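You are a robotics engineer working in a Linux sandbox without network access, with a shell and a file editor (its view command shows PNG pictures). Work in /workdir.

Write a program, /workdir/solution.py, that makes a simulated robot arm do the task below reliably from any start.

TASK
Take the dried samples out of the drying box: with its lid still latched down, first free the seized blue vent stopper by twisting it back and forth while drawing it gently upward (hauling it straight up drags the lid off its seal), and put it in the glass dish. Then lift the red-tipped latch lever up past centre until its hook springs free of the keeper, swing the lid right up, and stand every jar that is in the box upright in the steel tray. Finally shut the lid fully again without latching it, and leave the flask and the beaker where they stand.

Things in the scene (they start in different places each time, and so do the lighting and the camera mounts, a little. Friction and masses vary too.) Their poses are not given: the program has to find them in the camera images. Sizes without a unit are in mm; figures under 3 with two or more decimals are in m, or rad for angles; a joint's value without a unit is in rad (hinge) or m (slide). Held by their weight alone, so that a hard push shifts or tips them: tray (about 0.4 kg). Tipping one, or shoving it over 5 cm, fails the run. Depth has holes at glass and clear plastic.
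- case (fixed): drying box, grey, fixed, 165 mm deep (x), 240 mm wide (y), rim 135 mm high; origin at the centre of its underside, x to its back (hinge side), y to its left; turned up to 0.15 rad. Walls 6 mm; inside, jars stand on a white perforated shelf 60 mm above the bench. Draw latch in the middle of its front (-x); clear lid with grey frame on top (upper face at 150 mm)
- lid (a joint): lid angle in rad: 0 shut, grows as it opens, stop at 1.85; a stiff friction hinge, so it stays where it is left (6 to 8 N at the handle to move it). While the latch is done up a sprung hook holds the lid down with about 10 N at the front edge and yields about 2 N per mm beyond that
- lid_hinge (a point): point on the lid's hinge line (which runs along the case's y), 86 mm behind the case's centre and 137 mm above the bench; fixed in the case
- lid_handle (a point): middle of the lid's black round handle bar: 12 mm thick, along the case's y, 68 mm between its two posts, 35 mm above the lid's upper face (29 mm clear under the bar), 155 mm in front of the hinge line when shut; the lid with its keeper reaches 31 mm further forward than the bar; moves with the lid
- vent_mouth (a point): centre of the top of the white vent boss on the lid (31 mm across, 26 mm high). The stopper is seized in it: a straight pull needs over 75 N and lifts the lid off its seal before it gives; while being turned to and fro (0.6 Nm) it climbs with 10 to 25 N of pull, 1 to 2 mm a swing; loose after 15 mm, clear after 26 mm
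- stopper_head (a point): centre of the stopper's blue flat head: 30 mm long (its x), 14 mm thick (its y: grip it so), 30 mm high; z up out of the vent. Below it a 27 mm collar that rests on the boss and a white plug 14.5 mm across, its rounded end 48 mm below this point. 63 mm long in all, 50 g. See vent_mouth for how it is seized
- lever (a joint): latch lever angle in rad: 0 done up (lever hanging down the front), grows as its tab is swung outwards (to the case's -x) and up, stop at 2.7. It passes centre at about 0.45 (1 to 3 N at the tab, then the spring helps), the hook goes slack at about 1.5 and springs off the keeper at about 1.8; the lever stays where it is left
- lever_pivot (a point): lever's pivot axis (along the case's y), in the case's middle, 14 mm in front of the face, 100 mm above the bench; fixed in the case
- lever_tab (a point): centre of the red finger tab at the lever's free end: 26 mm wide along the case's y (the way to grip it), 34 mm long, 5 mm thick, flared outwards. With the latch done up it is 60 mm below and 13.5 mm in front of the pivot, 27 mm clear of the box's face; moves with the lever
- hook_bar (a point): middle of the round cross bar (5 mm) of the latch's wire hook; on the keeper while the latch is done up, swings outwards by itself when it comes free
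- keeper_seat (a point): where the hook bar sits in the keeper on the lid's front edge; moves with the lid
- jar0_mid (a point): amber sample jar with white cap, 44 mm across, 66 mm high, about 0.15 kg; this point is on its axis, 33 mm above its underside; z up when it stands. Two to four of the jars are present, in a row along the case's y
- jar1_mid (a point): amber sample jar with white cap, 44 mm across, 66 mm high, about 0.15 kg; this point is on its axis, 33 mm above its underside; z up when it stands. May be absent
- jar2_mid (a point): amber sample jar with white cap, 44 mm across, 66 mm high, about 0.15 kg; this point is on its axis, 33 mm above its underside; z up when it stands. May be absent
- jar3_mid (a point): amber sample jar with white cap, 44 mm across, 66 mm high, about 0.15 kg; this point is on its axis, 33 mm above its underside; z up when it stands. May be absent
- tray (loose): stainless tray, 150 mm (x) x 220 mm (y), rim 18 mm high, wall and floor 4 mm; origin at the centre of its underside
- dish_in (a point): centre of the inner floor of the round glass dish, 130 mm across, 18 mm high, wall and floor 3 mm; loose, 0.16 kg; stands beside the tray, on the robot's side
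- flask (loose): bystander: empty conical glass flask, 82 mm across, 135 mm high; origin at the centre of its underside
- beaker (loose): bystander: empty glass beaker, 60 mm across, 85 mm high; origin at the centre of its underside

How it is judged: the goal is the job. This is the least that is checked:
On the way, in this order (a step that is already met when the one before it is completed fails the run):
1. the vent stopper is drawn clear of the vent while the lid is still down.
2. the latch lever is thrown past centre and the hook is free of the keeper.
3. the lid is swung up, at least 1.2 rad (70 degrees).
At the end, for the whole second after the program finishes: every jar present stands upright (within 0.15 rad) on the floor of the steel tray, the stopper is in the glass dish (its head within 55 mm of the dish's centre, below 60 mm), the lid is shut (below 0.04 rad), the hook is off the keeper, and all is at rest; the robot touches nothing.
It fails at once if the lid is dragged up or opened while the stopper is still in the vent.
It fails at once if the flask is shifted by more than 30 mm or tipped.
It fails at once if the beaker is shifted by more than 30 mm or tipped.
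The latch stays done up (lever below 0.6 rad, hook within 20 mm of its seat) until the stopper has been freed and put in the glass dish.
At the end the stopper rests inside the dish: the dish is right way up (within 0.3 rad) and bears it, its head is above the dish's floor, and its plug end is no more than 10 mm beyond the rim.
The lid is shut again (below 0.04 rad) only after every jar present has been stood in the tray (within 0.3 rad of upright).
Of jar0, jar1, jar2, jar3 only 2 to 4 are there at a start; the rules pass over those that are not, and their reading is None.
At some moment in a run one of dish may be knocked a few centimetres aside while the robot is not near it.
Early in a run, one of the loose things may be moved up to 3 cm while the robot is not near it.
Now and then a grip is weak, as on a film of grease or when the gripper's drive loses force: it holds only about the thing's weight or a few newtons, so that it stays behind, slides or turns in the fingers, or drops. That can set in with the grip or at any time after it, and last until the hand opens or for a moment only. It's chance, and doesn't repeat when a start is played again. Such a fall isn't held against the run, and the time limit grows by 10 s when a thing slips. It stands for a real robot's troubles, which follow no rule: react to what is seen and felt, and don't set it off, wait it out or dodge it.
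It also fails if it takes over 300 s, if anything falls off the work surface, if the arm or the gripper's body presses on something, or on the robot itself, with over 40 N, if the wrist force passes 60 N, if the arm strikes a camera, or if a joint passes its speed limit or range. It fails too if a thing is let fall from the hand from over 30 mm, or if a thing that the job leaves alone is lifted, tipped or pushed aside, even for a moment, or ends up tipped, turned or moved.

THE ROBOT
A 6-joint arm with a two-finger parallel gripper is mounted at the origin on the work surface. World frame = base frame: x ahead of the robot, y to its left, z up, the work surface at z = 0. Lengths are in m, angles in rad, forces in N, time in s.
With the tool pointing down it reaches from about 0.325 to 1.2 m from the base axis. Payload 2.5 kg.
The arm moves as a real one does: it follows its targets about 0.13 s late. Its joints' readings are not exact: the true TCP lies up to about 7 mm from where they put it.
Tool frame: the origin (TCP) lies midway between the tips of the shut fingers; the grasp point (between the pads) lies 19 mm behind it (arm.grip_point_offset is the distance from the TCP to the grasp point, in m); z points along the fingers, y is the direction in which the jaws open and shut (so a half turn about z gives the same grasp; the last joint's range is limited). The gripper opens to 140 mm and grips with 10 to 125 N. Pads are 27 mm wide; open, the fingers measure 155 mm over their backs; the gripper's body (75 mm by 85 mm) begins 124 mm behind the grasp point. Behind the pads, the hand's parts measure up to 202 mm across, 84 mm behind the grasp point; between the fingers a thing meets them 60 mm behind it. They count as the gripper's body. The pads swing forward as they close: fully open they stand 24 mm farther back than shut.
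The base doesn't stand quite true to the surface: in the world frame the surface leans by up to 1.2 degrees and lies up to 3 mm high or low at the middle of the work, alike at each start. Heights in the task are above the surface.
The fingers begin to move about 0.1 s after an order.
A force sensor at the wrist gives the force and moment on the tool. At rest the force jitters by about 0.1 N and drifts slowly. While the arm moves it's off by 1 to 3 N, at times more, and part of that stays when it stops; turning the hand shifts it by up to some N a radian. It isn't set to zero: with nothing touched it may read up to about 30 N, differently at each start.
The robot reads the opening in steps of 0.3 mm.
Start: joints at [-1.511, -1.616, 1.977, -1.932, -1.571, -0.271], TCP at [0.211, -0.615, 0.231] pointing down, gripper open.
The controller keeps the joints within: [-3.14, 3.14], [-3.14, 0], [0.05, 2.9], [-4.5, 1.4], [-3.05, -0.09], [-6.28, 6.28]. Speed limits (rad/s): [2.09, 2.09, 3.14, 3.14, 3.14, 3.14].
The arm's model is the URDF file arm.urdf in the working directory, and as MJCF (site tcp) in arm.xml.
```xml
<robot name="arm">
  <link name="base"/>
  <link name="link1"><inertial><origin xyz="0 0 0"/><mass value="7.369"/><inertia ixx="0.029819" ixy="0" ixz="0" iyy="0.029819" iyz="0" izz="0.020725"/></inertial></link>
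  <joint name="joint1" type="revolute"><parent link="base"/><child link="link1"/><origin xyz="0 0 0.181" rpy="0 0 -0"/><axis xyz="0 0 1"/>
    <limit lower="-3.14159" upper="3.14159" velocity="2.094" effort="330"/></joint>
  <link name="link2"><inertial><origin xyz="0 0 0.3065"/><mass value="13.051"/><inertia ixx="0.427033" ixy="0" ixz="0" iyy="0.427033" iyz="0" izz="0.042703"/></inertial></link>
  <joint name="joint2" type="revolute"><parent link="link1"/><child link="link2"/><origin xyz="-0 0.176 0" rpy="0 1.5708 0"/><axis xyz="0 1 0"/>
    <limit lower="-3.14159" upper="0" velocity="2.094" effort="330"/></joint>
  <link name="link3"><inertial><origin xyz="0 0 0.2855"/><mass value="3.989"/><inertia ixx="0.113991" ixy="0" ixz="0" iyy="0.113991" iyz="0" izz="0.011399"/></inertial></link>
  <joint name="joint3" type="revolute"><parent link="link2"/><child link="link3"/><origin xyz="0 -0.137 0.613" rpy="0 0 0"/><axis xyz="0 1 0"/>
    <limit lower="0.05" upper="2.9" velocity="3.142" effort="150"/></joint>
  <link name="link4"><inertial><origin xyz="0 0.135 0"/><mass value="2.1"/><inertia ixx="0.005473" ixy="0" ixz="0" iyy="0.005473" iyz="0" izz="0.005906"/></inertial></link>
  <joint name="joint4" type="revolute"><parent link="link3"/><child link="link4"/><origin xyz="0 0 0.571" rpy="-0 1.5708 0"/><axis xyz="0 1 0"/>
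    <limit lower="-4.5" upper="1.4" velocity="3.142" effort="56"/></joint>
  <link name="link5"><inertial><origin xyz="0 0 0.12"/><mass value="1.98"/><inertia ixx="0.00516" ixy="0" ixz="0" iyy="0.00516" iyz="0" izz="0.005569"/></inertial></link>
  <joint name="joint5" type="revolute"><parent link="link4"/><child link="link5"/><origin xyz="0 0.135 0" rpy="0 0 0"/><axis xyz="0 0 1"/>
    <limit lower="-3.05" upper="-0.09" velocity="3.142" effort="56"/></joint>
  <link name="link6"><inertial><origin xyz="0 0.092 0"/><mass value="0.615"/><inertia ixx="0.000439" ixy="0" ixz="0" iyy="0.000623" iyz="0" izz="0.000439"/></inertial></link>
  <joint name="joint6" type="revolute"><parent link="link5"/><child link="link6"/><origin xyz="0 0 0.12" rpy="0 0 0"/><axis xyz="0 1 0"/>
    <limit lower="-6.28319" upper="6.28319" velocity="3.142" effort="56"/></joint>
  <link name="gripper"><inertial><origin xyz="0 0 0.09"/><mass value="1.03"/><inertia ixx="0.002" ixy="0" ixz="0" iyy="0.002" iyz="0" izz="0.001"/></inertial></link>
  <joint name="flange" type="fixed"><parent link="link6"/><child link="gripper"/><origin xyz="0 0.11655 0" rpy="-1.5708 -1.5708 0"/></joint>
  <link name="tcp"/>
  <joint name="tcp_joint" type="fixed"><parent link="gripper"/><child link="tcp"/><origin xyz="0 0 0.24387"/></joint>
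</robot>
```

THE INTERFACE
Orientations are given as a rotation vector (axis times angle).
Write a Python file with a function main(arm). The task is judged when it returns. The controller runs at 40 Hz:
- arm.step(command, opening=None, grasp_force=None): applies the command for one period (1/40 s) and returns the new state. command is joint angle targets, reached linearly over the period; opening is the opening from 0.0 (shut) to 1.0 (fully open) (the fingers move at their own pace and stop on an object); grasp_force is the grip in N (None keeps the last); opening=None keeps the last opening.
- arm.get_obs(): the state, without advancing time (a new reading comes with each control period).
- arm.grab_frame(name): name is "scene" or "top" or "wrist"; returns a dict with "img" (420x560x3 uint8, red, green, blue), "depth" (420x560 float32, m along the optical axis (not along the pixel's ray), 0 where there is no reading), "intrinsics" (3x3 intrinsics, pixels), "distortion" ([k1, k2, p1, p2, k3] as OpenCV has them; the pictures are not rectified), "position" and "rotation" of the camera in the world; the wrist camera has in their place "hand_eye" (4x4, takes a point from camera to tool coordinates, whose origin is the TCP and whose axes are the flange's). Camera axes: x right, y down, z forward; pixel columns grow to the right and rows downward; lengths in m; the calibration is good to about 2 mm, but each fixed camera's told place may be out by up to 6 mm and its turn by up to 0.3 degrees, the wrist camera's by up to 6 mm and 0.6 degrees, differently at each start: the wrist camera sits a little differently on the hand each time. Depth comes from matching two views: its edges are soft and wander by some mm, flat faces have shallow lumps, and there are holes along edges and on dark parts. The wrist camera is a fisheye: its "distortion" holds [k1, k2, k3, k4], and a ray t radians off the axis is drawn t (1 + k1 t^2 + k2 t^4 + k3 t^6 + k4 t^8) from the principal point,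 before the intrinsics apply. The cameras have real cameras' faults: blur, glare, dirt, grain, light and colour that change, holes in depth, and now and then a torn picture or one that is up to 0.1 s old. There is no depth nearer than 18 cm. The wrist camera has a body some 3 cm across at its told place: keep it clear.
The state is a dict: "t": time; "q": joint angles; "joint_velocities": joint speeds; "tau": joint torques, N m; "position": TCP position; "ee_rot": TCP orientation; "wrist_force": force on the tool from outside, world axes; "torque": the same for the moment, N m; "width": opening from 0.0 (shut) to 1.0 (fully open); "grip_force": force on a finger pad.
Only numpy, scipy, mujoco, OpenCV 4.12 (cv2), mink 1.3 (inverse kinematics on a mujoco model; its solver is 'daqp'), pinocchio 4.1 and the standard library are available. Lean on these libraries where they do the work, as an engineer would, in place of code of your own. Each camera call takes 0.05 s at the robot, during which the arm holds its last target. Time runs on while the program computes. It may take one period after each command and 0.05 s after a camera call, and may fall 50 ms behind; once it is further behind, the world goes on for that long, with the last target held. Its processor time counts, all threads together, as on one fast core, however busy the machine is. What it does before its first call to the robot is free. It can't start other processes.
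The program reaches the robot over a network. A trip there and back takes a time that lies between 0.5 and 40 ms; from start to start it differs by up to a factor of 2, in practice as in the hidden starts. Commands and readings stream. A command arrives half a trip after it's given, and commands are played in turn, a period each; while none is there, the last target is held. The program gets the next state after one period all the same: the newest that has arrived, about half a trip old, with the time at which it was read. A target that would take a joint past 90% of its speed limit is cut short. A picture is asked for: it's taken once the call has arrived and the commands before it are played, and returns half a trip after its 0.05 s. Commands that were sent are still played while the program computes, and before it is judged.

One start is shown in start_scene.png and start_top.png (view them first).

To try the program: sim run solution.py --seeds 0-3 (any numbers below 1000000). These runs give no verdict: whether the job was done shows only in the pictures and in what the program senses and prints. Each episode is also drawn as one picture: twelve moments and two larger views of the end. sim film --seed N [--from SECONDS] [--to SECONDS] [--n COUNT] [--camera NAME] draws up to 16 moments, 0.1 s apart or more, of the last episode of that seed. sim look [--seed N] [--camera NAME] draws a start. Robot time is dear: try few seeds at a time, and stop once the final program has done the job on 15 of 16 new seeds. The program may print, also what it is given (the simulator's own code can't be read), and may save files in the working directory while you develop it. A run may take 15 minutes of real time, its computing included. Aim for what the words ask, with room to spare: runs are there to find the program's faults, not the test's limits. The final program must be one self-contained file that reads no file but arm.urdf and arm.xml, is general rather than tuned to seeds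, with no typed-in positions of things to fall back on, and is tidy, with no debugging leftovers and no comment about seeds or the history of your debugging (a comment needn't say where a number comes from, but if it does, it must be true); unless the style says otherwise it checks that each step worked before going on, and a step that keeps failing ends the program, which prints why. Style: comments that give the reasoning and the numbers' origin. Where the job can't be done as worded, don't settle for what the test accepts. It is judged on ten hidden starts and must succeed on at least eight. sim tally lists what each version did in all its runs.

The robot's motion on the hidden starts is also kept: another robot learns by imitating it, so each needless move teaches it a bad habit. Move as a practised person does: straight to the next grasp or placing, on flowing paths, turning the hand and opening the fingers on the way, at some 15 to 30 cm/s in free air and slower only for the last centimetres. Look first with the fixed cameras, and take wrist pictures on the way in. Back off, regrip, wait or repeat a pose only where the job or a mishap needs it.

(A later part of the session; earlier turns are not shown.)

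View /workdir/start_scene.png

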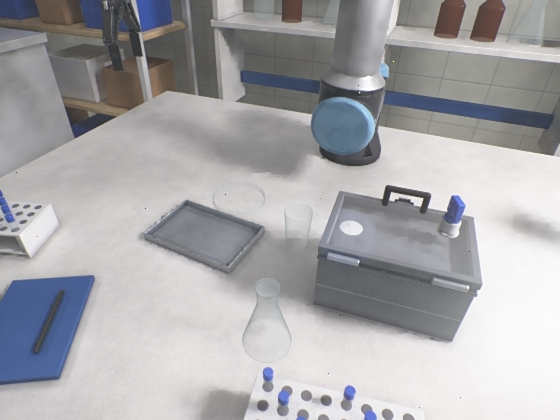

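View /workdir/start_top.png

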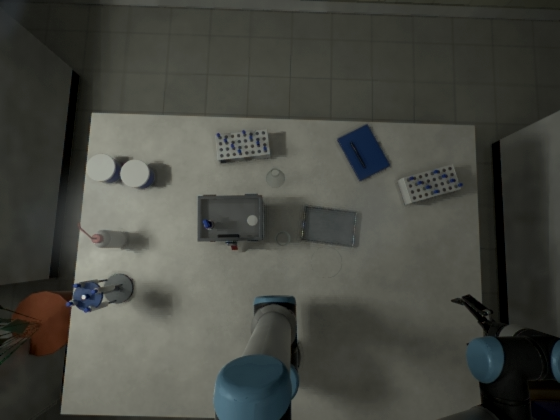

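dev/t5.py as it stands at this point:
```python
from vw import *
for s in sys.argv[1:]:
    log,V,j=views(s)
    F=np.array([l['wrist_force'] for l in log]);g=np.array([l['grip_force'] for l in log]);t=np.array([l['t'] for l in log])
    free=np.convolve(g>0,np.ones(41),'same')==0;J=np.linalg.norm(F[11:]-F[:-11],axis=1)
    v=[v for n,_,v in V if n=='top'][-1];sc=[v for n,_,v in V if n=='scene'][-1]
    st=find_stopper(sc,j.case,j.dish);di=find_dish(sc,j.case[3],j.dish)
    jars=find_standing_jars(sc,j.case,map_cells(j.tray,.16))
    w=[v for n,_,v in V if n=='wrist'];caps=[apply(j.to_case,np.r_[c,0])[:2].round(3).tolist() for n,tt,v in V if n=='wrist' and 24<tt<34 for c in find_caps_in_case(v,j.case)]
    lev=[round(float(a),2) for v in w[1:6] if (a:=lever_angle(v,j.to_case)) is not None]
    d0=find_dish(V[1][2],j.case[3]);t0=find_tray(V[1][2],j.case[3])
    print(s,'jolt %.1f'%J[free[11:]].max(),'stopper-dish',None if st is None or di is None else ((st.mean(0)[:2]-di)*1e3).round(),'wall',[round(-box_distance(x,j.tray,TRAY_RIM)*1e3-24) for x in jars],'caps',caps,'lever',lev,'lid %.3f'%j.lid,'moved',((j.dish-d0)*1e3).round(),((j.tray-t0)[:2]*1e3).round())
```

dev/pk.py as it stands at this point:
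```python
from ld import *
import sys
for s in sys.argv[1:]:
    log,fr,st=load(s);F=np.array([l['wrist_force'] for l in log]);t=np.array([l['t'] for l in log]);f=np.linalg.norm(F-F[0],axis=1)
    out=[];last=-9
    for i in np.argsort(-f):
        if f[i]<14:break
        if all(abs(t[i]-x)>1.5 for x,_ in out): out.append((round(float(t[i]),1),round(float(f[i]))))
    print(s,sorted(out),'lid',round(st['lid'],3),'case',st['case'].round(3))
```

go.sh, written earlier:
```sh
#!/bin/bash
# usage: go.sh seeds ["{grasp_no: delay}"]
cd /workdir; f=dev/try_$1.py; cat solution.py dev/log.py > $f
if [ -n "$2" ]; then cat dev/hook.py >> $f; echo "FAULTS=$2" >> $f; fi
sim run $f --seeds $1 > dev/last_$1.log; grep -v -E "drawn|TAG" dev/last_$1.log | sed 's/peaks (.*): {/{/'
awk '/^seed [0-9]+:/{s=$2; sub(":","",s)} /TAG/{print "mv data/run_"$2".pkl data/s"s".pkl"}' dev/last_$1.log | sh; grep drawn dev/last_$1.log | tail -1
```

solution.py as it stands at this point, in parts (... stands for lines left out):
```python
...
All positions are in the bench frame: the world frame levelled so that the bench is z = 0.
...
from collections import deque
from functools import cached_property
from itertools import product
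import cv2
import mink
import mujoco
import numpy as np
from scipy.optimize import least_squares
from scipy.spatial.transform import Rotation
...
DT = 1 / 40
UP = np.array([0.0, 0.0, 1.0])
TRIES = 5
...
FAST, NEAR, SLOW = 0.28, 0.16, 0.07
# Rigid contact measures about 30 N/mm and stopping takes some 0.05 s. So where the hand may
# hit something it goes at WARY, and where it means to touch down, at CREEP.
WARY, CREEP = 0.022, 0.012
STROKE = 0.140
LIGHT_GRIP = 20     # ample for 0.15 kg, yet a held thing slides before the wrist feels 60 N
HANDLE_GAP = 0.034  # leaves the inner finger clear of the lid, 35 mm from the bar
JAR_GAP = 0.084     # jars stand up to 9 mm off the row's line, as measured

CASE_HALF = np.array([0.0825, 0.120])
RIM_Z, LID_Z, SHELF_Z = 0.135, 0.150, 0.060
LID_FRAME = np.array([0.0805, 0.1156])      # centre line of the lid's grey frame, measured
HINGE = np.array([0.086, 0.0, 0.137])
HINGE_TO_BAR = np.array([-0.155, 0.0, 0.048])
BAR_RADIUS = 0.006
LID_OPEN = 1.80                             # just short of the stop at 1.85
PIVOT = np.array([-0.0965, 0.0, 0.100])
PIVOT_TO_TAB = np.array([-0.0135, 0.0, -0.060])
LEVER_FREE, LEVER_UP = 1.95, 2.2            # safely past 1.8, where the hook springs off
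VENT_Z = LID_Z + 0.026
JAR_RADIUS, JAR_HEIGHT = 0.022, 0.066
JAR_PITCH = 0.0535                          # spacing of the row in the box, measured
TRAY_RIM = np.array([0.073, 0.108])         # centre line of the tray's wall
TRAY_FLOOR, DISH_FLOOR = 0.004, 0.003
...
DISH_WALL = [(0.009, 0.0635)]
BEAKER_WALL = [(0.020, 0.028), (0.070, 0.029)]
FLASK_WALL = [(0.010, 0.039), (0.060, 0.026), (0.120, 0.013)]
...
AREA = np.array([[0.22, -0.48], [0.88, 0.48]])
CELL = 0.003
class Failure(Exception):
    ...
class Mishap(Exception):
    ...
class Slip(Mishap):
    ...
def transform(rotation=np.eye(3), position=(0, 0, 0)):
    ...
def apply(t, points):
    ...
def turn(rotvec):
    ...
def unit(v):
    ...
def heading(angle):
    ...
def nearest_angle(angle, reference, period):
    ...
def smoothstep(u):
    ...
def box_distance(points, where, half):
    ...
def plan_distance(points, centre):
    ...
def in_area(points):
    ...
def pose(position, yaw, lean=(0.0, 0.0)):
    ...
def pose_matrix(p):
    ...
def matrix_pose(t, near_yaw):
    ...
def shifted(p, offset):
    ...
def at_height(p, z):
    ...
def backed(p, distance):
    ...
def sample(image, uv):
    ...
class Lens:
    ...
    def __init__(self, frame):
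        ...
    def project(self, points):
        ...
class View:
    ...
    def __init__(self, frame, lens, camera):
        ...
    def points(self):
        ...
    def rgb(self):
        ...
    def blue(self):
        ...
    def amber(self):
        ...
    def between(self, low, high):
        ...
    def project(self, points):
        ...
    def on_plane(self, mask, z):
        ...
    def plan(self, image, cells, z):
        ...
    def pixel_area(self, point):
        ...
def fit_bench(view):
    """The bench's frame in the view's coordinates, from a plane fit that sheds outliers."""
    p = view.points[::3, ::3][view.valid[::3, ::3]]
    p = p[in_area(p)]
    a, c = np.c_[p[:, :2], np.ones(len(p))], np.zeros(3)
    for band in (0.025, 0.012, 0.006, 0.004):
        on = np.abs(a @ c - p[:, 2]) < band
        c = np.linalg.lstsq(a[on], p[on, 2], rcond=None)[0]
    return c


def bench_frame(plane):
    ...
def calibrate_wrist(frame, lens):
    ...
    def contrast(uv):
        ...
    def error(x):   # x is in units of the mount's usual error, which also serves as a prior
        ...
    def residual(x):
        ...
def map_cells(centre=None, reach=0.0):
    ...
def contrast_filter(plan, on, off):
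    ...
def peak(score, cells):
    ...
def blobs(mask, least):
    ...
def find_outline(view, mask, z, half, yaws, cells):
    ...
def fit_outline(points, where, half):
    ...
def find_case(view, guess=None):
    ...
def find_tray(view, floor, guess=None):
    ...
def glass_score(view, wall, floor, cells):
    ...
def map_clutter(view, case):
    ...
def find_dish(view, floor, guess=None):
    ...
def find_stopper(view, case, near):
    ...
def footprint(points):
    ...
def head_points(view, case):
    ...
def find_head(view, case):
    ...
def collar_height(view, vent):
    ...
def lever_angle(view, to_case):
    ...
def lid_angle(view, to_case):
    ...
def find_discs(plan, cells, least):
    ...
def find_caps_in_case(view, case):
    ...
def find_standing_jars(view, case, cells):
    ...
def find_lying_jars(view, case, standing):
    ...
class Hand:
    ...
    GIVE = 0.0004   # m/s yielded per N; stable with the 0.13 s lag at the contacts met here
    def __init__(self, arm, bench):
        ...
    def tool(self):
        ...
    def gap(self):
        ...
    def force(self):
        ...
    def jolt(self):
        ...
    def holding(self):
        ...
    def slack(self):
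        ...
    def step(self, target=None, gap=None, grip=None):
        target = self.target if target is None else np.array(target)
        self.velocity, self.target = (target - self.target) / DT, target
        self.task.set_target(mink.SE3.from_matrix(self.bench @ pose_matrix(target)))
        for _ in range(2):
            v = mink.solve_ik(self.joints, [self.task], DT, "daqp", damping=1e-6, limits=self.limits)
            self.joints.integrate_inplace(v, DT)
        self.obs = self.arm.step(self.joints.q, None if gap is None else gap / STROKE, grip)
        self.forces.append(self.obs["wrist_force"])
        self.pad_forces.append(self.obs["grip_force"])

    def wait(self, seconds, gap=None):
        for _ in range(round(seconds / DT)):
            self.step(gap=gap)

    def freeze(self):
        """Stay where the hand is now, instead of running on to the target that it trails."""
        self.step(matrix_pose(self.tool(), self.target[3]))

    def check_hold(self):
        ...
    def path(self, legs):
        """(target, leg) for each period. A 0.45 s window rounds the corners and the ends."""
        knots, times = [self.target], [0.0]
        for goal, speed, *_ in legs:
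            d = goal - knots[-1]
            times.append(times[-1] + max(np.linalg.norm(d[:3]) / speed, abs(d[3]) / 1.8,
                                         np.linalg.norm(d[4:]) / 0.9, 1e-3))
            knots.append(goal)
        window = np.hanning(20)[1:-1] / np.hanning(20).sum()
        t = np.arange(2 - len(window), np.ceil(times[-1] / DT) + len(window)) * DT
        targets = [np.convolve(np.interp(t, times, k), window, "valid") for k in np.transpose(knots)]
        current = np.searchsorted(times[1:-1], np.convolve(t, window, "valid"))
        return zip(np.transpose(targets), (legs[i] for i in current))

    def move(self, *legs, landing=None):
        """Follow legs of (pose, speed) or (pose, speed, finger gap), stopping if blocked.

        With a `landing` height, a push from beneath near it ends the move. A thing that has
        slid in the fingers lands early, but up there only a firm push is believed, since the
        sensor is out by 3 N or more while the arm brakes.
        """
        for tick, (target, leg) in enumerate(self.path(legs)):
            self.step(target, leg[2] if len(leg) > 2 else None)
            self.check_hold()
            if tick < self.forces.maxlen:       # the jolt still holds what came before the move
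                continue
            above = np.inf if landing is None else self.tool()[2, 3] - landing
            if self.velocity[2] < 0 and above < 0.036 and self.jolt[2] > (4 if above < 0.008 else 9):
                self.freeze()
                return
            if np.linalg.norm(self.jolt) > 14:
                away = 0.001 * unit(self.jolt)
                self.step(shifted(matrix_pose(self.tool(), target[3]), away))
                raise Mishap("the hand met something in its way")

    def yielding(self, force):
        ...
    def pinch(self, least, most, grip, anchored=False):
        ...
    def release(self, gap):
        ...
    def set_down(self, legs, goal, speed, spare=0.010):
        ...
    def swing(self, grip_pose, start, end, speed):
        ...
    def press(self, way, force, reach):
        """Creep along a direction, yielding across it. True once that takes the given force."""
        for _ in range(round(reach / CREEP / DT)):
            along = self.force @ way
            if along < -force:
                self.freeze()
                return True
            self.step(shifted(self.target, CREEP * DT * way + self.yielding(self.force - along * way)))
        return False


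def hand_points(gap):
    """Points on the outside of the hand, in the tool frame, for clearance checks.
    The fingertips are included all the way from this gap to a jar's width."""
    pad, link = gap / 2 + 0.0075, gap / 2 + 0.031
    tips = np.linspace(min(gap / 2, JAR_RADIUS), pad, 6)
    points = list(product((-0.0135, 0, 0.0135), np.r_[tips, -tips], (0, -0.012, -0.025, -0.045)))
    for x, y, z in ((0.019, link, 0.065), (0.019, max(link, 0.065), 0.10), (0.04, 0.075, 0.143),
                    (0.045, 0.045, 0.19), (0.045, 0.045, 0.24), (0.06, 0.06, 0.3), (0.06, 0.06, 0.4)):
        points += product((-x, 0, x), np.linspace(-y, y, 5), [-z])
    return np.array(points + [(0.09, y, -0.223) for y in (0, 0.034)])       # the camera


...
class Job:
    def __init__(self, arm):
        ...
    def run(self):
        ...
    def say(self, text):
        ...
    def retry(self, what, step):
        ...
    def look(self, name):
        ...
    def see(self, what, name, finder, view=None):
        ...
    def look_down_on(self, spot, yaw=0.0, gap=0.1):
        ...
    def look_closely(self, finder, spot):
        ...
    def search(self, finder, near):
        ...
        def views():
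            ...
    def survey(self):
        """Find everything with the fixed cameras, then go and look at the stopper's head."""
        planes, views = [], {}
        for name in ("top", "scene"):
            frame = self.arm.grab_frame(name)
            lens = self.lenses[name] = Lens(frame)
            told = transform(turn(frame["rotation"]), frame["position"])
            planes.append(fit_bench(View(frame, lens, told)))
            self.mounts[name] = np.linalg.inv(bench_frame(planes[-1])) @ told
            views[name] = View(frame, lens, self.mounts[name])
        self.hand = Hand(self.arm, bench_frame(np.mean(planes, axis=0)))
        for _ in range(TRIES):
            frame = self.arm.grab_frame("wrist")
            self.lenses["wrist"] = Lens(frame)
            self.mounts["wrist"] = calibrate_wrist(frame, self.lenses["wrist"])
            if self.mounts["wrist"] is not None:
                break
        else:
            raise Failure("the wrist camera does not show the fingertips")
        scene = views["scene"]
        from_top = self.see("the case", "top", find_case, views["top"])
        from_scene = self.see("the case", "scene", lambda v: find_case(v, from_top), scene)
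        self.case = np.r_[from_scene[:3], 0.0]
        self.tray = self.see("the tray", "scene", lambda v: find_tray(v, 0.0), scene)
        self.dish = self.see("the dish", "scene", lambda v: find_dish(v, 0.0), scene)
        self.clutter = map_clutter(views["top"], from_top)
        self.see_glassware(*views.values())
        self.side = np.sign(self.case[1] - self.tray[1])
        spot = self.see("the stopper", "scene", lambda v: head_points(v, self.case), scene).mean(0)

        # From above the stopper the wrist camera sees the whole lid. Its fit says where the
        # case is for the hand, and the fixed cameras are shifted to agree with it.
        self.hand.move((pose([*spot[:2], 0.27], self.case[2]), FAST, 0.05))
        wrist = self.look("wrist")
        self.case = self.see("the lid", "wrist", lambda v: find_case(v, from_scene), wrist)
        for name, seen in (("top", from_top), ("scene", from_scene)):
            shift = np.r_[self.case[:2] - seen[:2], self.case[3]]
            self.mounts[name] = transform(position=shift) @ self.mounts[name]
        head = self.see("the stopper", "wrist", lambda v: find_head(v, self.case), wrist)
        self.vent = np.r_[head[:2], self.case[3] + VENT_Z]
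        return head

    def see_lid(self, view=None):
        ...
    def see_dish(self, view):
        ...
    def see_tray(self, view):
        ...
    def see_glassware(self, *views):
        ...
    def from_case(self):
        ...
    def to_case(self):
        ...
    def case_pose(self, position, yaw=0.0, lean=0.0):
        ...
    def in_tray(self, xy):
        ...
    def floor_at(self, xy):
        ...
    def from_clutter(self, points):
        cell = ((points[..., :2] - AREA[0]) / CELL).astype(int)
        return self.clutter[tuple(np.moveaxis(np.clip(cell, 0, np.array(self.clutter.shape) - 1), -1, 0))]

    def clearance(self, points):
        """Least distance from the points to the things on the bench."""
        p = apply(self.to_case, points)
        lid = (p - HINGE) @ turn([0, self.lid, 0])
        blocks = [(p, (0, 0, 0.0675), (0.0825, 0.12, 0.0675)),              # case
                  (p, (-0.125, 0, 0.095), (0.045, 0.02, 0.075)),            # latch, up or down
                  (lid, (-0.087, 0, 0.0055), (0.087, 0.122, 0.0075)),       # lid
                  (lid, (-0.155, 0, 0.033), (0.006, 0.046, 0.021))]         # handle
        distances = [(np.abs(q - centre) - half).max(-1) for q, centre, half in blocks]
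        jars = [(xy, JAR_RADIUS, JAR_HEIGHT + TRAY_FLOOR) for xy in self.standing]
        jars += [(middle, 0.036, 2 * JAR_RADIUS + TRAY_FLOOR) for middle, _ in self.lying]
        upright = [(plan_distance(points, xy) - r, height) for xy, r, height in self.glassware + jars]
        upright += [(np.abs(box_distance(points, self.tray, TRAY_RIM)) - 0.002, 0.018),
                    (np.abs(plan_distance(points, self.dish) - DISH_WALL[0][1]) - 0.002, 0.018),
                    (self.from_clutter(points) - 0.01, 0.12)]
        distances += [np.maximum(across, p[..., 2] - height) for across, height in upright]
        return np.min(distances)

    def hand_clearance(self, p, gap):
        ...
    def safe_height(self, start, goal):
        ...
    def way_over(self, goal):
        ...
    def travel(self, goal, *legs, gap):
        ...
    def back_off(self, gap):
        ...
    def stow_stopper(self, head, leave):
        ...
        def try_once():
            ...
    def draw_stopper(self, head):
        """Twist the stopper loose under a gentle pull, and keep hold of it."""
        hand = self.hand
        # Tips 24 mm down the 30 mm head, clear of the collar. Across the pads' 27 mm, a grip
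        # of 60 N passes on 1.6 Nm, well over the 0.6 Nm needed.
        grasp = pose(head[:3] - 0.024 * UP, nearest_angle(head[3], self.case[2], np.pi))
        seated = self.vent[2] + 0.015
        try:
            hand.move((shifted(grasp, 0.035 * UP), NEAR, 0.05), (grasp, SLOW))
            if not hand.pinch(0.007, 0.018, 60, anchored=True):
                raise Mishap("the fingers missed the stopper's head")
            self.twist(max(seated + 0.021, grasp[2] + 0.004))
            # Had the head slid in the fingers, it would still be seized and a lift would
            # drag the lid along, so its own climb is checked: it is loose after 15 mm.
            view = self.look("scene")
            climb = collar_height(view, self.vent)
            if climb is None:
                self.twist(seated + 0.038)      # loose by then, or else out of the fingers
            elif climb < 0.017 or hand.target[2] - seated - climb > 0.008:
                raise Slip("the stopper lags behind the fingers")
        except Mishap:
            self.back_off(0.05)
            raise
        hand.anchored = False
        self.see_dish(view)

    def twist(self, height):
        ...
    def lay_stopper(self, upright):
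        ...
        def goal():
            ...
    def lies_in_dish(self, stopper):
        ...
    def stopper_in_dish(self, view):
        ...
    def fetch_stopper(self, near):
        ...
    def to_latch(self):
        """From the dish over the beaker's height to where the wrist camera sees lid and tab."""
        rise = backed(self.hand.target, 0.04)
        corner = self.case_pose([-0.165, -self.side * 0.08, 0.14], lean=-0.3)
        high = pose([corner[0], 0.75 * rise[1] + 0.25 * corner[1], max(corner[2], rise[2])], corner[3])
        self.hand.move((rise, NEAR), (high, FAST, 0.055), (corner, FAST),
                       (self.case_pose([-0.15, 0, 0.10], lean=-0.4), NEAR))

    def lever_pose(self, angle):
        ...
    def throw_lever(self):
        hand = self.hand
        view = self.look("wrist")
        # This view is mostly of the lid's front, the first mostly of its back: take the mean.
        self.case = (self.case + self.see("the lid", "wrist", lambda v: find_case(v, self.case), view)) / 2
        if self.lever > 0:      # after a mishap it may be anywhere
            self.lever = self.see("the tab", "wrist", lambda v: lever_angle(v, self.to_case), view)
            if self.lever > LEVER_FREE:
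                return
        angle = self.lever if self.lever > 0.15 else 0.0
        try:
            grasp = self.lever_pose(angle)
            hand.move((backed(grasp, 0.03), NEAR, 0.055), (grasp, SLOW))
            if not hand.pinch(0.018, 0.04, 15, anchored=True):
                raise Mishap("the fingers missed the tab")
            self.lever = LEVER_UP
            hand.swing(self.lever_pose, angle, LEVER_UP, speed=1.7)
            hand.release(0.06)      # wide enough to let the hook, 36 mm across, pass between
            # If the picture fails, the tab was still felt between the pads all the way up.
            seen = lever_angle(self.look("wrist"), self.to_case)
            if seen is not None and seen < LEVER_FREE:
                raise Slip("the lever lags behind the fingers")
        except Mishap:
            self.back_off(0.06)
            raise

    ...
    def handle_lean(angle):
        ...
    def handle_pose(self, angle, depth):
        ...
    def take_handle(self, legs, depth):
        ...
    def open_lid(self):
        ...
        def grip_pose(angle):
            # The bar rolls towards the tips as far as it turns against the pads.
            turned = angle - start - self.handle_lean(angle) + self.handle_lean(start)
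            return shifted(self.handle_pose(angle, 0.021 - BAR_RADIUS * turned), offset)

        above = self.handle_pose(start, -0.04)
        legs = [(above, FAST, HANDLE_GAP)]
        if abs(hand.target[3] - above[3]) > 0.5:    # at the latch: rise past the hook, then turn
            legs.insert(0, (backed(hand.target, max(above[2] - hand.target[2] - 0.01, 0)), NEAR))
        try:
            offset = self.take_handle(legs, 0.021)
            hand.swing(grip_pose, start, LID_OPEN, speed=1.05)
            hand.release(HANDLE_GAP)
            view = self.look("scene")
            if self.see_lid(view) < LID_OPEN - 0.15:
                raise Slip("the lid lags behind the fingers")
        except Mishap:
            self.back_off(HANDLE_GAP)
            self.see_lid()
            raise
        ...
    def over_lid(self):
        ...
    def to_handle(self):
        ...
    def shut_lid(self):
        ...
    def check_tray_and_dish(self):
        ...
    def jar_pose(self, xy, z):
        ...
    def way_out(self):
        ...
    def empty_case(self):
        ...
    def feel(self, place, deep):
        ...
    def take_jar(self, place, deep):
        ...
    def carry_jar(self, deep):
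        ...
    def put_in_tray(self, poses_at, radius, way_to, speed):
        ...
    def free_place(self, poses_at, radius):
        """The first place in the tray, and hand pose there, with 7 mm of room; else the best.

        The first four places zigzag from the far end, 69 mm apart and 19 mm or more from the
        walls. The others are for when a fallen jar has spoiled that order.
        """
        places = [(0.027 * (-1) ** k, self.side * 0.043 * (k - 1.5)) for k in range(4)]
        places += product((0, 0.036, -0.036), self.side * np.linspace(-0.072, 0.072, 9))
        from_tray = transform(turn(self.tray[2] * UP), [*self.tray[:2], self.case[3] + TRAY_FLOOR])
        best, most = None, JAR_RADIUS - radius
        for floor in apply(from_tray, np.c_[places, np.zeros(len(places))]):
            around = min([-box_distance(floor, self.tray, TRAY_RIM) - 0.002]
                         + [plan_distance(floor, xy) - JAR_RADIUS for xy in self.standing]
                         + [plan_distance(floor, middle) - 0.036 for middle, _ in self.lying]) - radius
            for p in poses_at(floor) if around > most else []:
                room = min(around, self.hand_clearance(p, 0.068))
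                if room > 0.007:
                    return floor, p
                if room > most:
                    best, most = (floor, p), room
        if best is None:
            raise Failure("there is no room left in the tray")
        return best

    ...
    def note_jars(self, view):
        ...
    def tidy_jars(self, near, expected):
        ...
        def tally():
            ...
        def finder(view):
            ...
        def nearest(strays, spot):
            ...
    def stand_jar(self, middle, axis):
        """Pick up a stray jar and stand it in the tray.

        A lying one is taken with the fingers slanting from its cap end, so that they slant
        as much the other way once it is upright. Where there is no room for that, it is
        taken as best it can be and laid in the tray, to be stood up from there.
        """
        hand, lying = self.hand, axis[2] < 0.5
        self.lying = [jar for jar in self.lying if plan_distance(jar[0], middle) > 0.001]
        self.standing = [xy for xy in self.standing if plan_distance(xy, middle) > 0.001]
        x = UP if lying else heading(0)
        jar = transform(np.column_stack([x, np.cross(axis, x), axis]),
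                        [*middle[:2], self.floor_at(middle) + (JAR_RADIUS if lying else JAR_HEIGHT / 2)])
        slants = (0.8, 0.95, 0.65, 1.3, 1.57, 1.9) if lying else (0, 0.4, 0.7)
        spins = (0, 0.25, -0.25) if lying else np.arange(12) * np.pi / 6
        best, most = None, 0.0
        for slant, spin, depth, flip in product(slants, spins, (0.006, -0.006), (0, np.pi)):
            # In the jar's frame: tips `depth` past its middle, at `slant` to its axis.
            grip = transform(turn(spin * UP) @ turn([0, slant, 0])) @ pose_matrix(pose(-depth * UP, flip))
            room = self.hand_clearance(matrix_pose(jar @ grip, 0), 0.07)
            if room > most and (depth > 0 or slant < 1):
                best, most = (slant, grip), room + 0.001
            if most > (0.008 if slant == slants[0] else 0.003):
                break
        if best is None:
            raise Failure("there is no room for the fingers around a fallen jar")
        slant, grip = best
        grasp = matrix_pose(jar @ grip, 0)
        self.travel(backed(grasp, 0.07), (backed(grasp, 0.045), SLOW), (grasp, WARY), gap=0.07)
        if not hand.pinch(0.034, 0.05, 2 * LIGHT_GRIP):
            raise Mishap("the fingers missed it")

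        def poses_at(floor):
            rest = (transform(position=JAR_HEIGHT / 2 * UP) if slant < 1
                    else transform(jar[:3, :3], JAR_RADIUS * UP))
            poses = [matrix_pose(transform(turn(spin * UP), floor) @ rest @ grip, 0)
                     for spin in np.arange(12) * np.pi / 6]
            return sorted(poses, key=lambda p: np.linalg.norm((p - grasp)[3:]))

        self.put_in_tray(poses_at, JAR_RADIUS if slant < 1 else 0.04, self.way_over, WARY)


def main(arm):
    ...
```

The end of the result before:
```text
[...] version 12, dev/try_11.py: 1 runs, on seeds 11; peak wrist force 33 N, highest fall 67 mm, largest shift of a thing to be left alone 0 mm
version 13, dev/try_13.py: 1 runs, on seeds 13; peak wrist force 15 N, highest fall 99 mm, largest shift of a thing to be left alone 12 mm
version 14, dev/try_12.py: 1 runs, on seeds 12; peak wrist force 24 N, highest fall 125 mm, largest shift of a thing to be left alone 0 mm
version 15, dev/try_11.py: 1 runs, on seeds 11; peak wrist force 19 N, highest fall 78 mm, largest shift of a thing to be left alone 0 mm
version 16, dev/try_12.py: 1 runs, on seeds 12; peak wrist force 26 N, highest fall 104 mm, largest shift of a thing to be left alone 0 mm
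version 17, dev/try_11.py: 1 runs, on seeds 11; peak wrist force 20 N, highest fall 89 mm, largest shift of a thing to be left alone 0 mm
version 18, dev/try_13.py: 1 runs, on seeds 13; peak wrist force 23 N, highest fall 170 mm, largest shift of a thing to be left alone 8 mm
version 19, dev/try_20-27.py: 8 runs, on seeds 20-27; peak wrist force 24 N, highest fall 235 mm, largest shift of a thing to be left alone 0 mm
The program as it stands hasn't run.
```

```bash
cd /workdir && cp solution.py dev/solution_v20.py && python - <<'E'
s=open('solution.py').read()
def rep(a,b):
    global s
    assert s.count(a)==1,(s.count(a),a)
    s=s.replace(a,b)
rep("jars stand up to 9 mm off the row's line, as measured","jars stand up to 13 mm off the row's line, as measured")
rep('''"""The bench's frame in the view's coordinates, from a plane fit that sheds outliers."""''','''"""(a, b, c) of the bench's plane z = a x + b y + c, from a fit that sheds outliers."""''')
rep('''    def wait(self, seconds, gap=None):
        for _ in range(round(seconds / DT)):
            self.step(gap=gap)''','''    def wait(self, seconds):
        for _ in range(round(seconds / DT)):
            self.step()''')
rep('''            raise Failure("the wrist camera does not show the fingertips")''','''            self.say("the fingertips do not show clearly; using the wrist camera's told place")
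            self.mounts["wrist"] = frame["hand_eye"]''')
rep('''        view = self.look("scene")
        jars = find_standing_jars(view, self.case, map_cells(self.tray, 0.16))
        if sum(map(self.in_tray, jars)) < self.jars_out:
            self.tidy_jars(self.tray, self.jars_out)
            if self.jars_out < self.jars_known:
                raise Failure("a jar is missing from the tray")
            self.to_handle()
''','''        def all_stand(view):
            jars = find_standing_jars(view, self.case, map_cells(self.tray, 0.16))
            return sum(map(self.in_tray, jars)) >= self.jars_out

        view = self.look("scene")
        if not (all_stand(view) or all_stand(self.look("top"))):
            self.tidy_jars(self.tray, self.jars_out)
            if self.jars_out < self.jars_known:
                raise Failure("a jar is missing from the tray")
            self.to_handle()
            view = self.look("scene")
''')
rep('''            v = mink.solve_ik(self.joints, [self.task], DT, "daqp", damping=1e-6, limits=self.limits)
''','''            v = mink.solve_ik(self.joints, [self.task], DT, "daqp", damping=1e-6,
                              limits=self.limits)
''')
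rep('''        targets = [np.convolve(np.interp(t, times, k), window, "valid") for k in np.transpose(knots)]
''','''        targets = [np.convolve(np.interp(t, times, k), window, "valid")
                   for k in np.transpose(knots)]
''')
rep('''            if self.velocity[2] < 0 and above < 0.036 and self.jolt[2] > (4 if above < 0.008 else 9):
''','''            push = 4 if above < 0.008 else 9
            if self.velocity[2] < 0 and above < 0.036 and self.jolt[2] > push:
''')
rep('''            self.step(shifted(self.target, CREEP * DT * way + self.yielding(self.force - along * way)))
''','''            give = self.yielding(self.force - along * way)
            self.step(shifted(self.target, CREEP * DT * way + give))
''')
rep('''                    (0.045, 0.045, 0.19), (0.045, 0.045, 0.24), (0.06, 0.06, 0.3), (0.06, 0.06, 0.4)):
''','''                    (0.045, 0.045, 0.19), (0.045, 0.045, 0.24),
                    (0.06, 0.06, 0.3), (0.06, 0.06, 0.4)):
''')
rep('''        return self.clutter[tuple(np.moveaxis(np.clip(cell, 0, np.array(self.clutter.shape) - 1), -1, 0))]
''','''        cell = np.clip(cell, 0, np.array(self.clutter.shape) - 1)
        return self.clutter[cell[..., 0], cell[..., 1]]
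''')
rep('''        upright = [(plan_distance(points, xy) - r, height) for xy, r, height in self.glassware + jars]
''','''        upright = [(plan_distance(points, xy) - r, h) for xy, r, h in self.glassware + jars]
''')
rep('''        high = pose([corner[0], 0.75 * rise[1] + 0.25 * corner[1], max(corner[2], rise[2])], corner[3])
''','''        y = 0.75 * rise[1] + 0.25 * corner[1]
        high = pose([corner[0], y, max(corner[2], rise[2])], corner[3])
''')
rep('''        self.case = (self.case + self.see("the lid", "wrist", lambda v: find_case(v, self.case), view)) / 2
''','''        again = self.see("the lid", "wrist", lambda v: find_case(v, self.case), view)
        self.case = (self.case + again) / 2
''')
rep('''                         + [plan_distance(floor, middle) - 0.036 for middle, _ in self.lying]) - radius
''','''                         + [plan_distance(floor, xy) - 0.036 for xy, _ in self.lying]) - radius
''')
rep('''        jar = transform(np.column_stack([x, np.cross(axis, x), axis]),
                        [*middle[:2], self.floor_at(middle) + (JAR_RADIUS if lying else JAR_HEIGHT / 2)])
''','''        z = self.floor_at(middle) + (JAR_RADIUS if lying else JAR_HEIGHT / 2)
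        jar = transform(np.column_stack([x, np.cross(axis, x), axis]), [*middle[:2], z])
''')
rep('''            grip = transform(turn(spin * UP) @ turn([0, slant, 0])) @ pose_matrix(pose(-depth * UP, flip))
''','''            grip = (transform(turn(spin * UP) @ turn([0, slant, 0]))
                    @ pose_matrix(pose(-depth * UP, flip)))
''')
open('solution.py','w').write(s)
E
awk 'length>100{print FNR": "$0}' solution.py; python -c "import solution"; (dev/go.sh 21 > dev/o21.txt 2>&1 &  dev/go.sh 26 > dev/o26.txt 2>&1; wait); cat dev/o21.txt dev/o26.txt
```

```text
seed 21: ran (70.04 s, 0.68 s of it while the program computed)
  {'wrist_N': 25.66, 'joint_speed': 0.58}
  printed:
    7.7 s: trying to put the stopper in the dish: the grip went slack
    68.2 s: done: 4 jars in the tray, stopper in the dish, lid shut
1 run
seed 21 drawn, picture: /workdir/pics/film_43_21.png
seed 26: ran (66.2 s, 0.85 s of it while the program computed)
  {'wrist_N': 29.88, 'joint_speed': 0.57}
  printed:
    64.2 s: done: 4 jars in the tray, stopper in the dish, lid shut
1 run
seed 26 drawn, picture: /workdir/pics/film_44_26.png
```

View /workdir/pics/film_43_21.png

```bash
cd /workdir && python dev/plot.py 21 3 18; cat dev/log.py; cat dev/plot.py; python dev/t5.py 21 26; python dev/pk.py 21 26
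```

View /workdir/p.png

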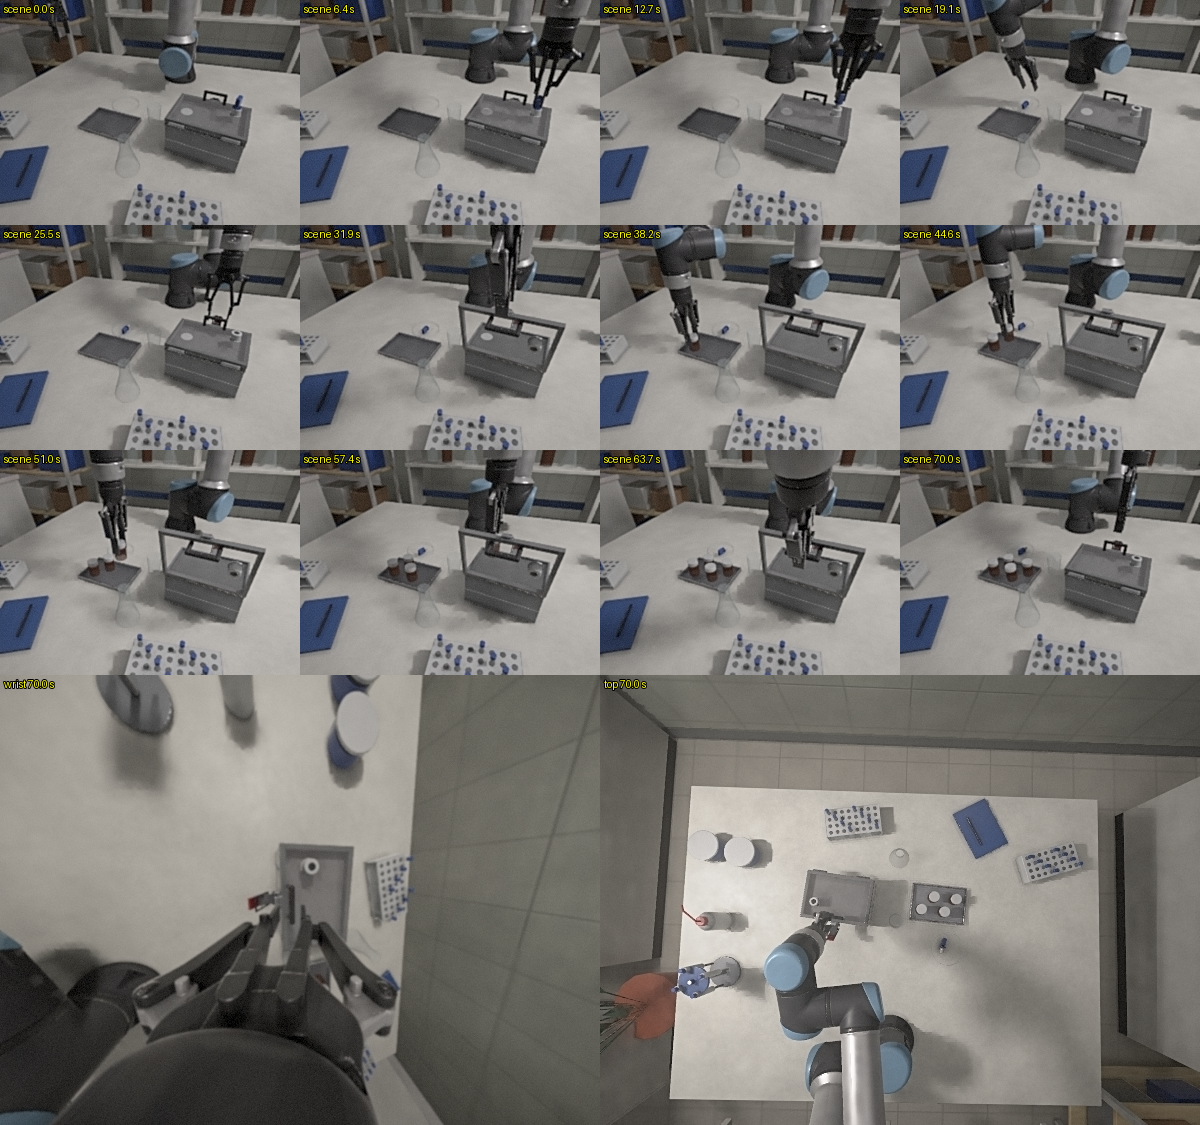

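```text

import pickle,time,traceback,os
class Rec:
    def __init__(s,arm): s.a=arm; s.log=[]; s.fr=[]; s.grip_point_offset=arm.grip_point_offset; s.o=None; s.hook=None
    def get_obs(s): s.o=s.a.get_obs(); return s.o
    def step(s,q,opening=None,grasp_force=None):
        if s.hook: opening,grasp_force=s.hook(s,opening,grasp_force)
        s.o=s.a.step(q,opening,grasp_force); s.log.append(dict(s.o,cmd=np.array(q),op=opening,gf=grasp_force))
        F=s.o['wrist_force']-s.log[0]['wrist_force']
        if np.linalg.norm(F)>38 and not hasattr(s,'told'):
            s.told=1
            for l in s.log[-22:]: print('   %.2f'%l['t'],(l['wrist_force']-s.log[0]['wrist_force']).round(0),round(l['width']*140,1),round(l['grip_force']),(l['position']*1e3).round(1),flush=True)
        return s.o
    def grab_frame(s,n):
        f=s.a.grab_frame(n); s.fr.append((n,f,s.a.get_obs())); return f
JOBS=[]
_init=Job.__init__
def _i(self,arm): _init(self,arm); JOBS.append(self)
Job.__init__=_i
_main=main
HOOK=None
def main(arm):
    r=Rec(arm); r.hook=HOOK
    try: _main(r)
    except Exception: print(traceback.format_exc())
    for n in ('scene','top'): r.grab_frame(n)
    tag="%.5f"%[f for n,f,o in r.fr if n=='top'][0]['position'][0]
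    fr=[(n,dict(f,img=cv2.imencode('.png',f['img'],[cv2.IMWRITE_PNG_COMPRESSION,1])[1],depth=cv2.imencode('.png',(np.minimum(f['depth'],6)*1e4).round().astype('u2'))[1]),o) for n,f,o in r.fr[:85]]
    j=JOBS[0]
    pickle.dump((r.log,fr,dict({k:v for k,v in j.__dict__.items() if k not in('arm','hand','lenses')},bench=j.hand.bench)),open(f'/workdir/data/run_{tag}.pkl','wb'))
    print('TAG',tag,len(r.fr))
import pickle,cv2,numpy as np,sys,mujoco
from ld import load;log,fr,_=load(sys.argv[1])
t0,t1=float(sys.argv[2]),float(sys.argv[3])
log=[l for l in log if t0<=l['t']<=t1];t=np.array([l['t'] for l in log])
A=lambda k:np.array([l[k] for l in log]).reshape(len(log),-1)
m=mujoco.MjModel.from_xml_path('arm.xml');d=mujoco.MjData(m);C=[]
for q in A('cmd'): d.qpos[:]=q;mujoco.mj_kinematics(m,d);C.append(d.site_xpos[0].copy())
C=np.array(C);P=A('position')
S=[('F',A('wrist_force')-A('wrist_force')[0]),('M',A('torque')-A('torque')[0]),('pos mm',(P-P[0])*1e3),('cmd-pos',(C-P)*1e3),('gap,grip',np.c_[A('width')*140,A('grip_force')]),('speed',np.c_[np.r_[0,np.linalg.norm(np.diff(P,axis=0),axis=1)/np.maximum(np.diff(t),.02)],A('joint_velocities')[:,5]/10])]
out=[]
for n,y in S:
    im=np.full((230,1800,3),255,'u1');lo,hi=y.min(),y.max()+1e-6
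    Y=lambda v:220-(v-lo)/(hi-lo)*205
    for v in np.linspace(lo,hi,5): cv2.putText(im,'%.2f'%v,(0,int(Y(v))),0,.45,(0,0,0));cv2.line(im,(60,int(Y(v))),(1800,int(Y(v))),(230,230,230))
    cv2.line(im,(60,int(Y(0))),(1800,int(Y(0))),(150,150,150))
    for s in range(int(t0)+1,int(t1)+1): x=int(60+(s-t0)/(t1-t0)*1740);cv2.line(im,(x,0),(x,230),(220,220,220));cv2.putText(im,str(s),(x,228),0,.4,(0,0,0))
    for c,k in zip(y.T,((0,0,255),(0,160,0),(255,0,0))): cv2.polylines(im,[np.c_[60+(t-t0)/(t1-t0)*1740,Y(c)].astype('i4')],False,k,1,cv2.LINE_AA)
    cv2.putText(im,n,(80,15),0,.6,(0,0,0));out.append(im)
cv2.imwrite('p.png',np.vstack(out))
21 jolt 5.2 stopper-dish [32. 20.] wall [18, 21, 14, 27] caps [[-0.009, -0.077], [-0.009, -0.08]] lever [-0.01, 2.09] lid 0.000 moved [-30. -42.] [-0. -0.]
26 jolt 6.0 stopper-dish [17.  2.] wall [23, 13, 19, 18] caps [[0.01, -0.085]] lever [-0.01, 2.09, 2.09] lid 0.000 moved [ 9. -9.] [ 4. -1.]
21 [(12.0, 29), (18.0, 17), (28.0, 26), (38.2, 14), (45.2, 17), (52.3, 17), (59.5, 16), (67.3, 29)] lid 0 case [ 0.547  0.207 -0.12   0.001]
26 [(8.0, 23), (14.0, 15), (18.6, 19), (24.1, 26), (34.3, 15), (48.2, 35), (55.5, 17), (63.2, 25)] lid 0 case [0.54  0.192 0.064 0.006]
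```

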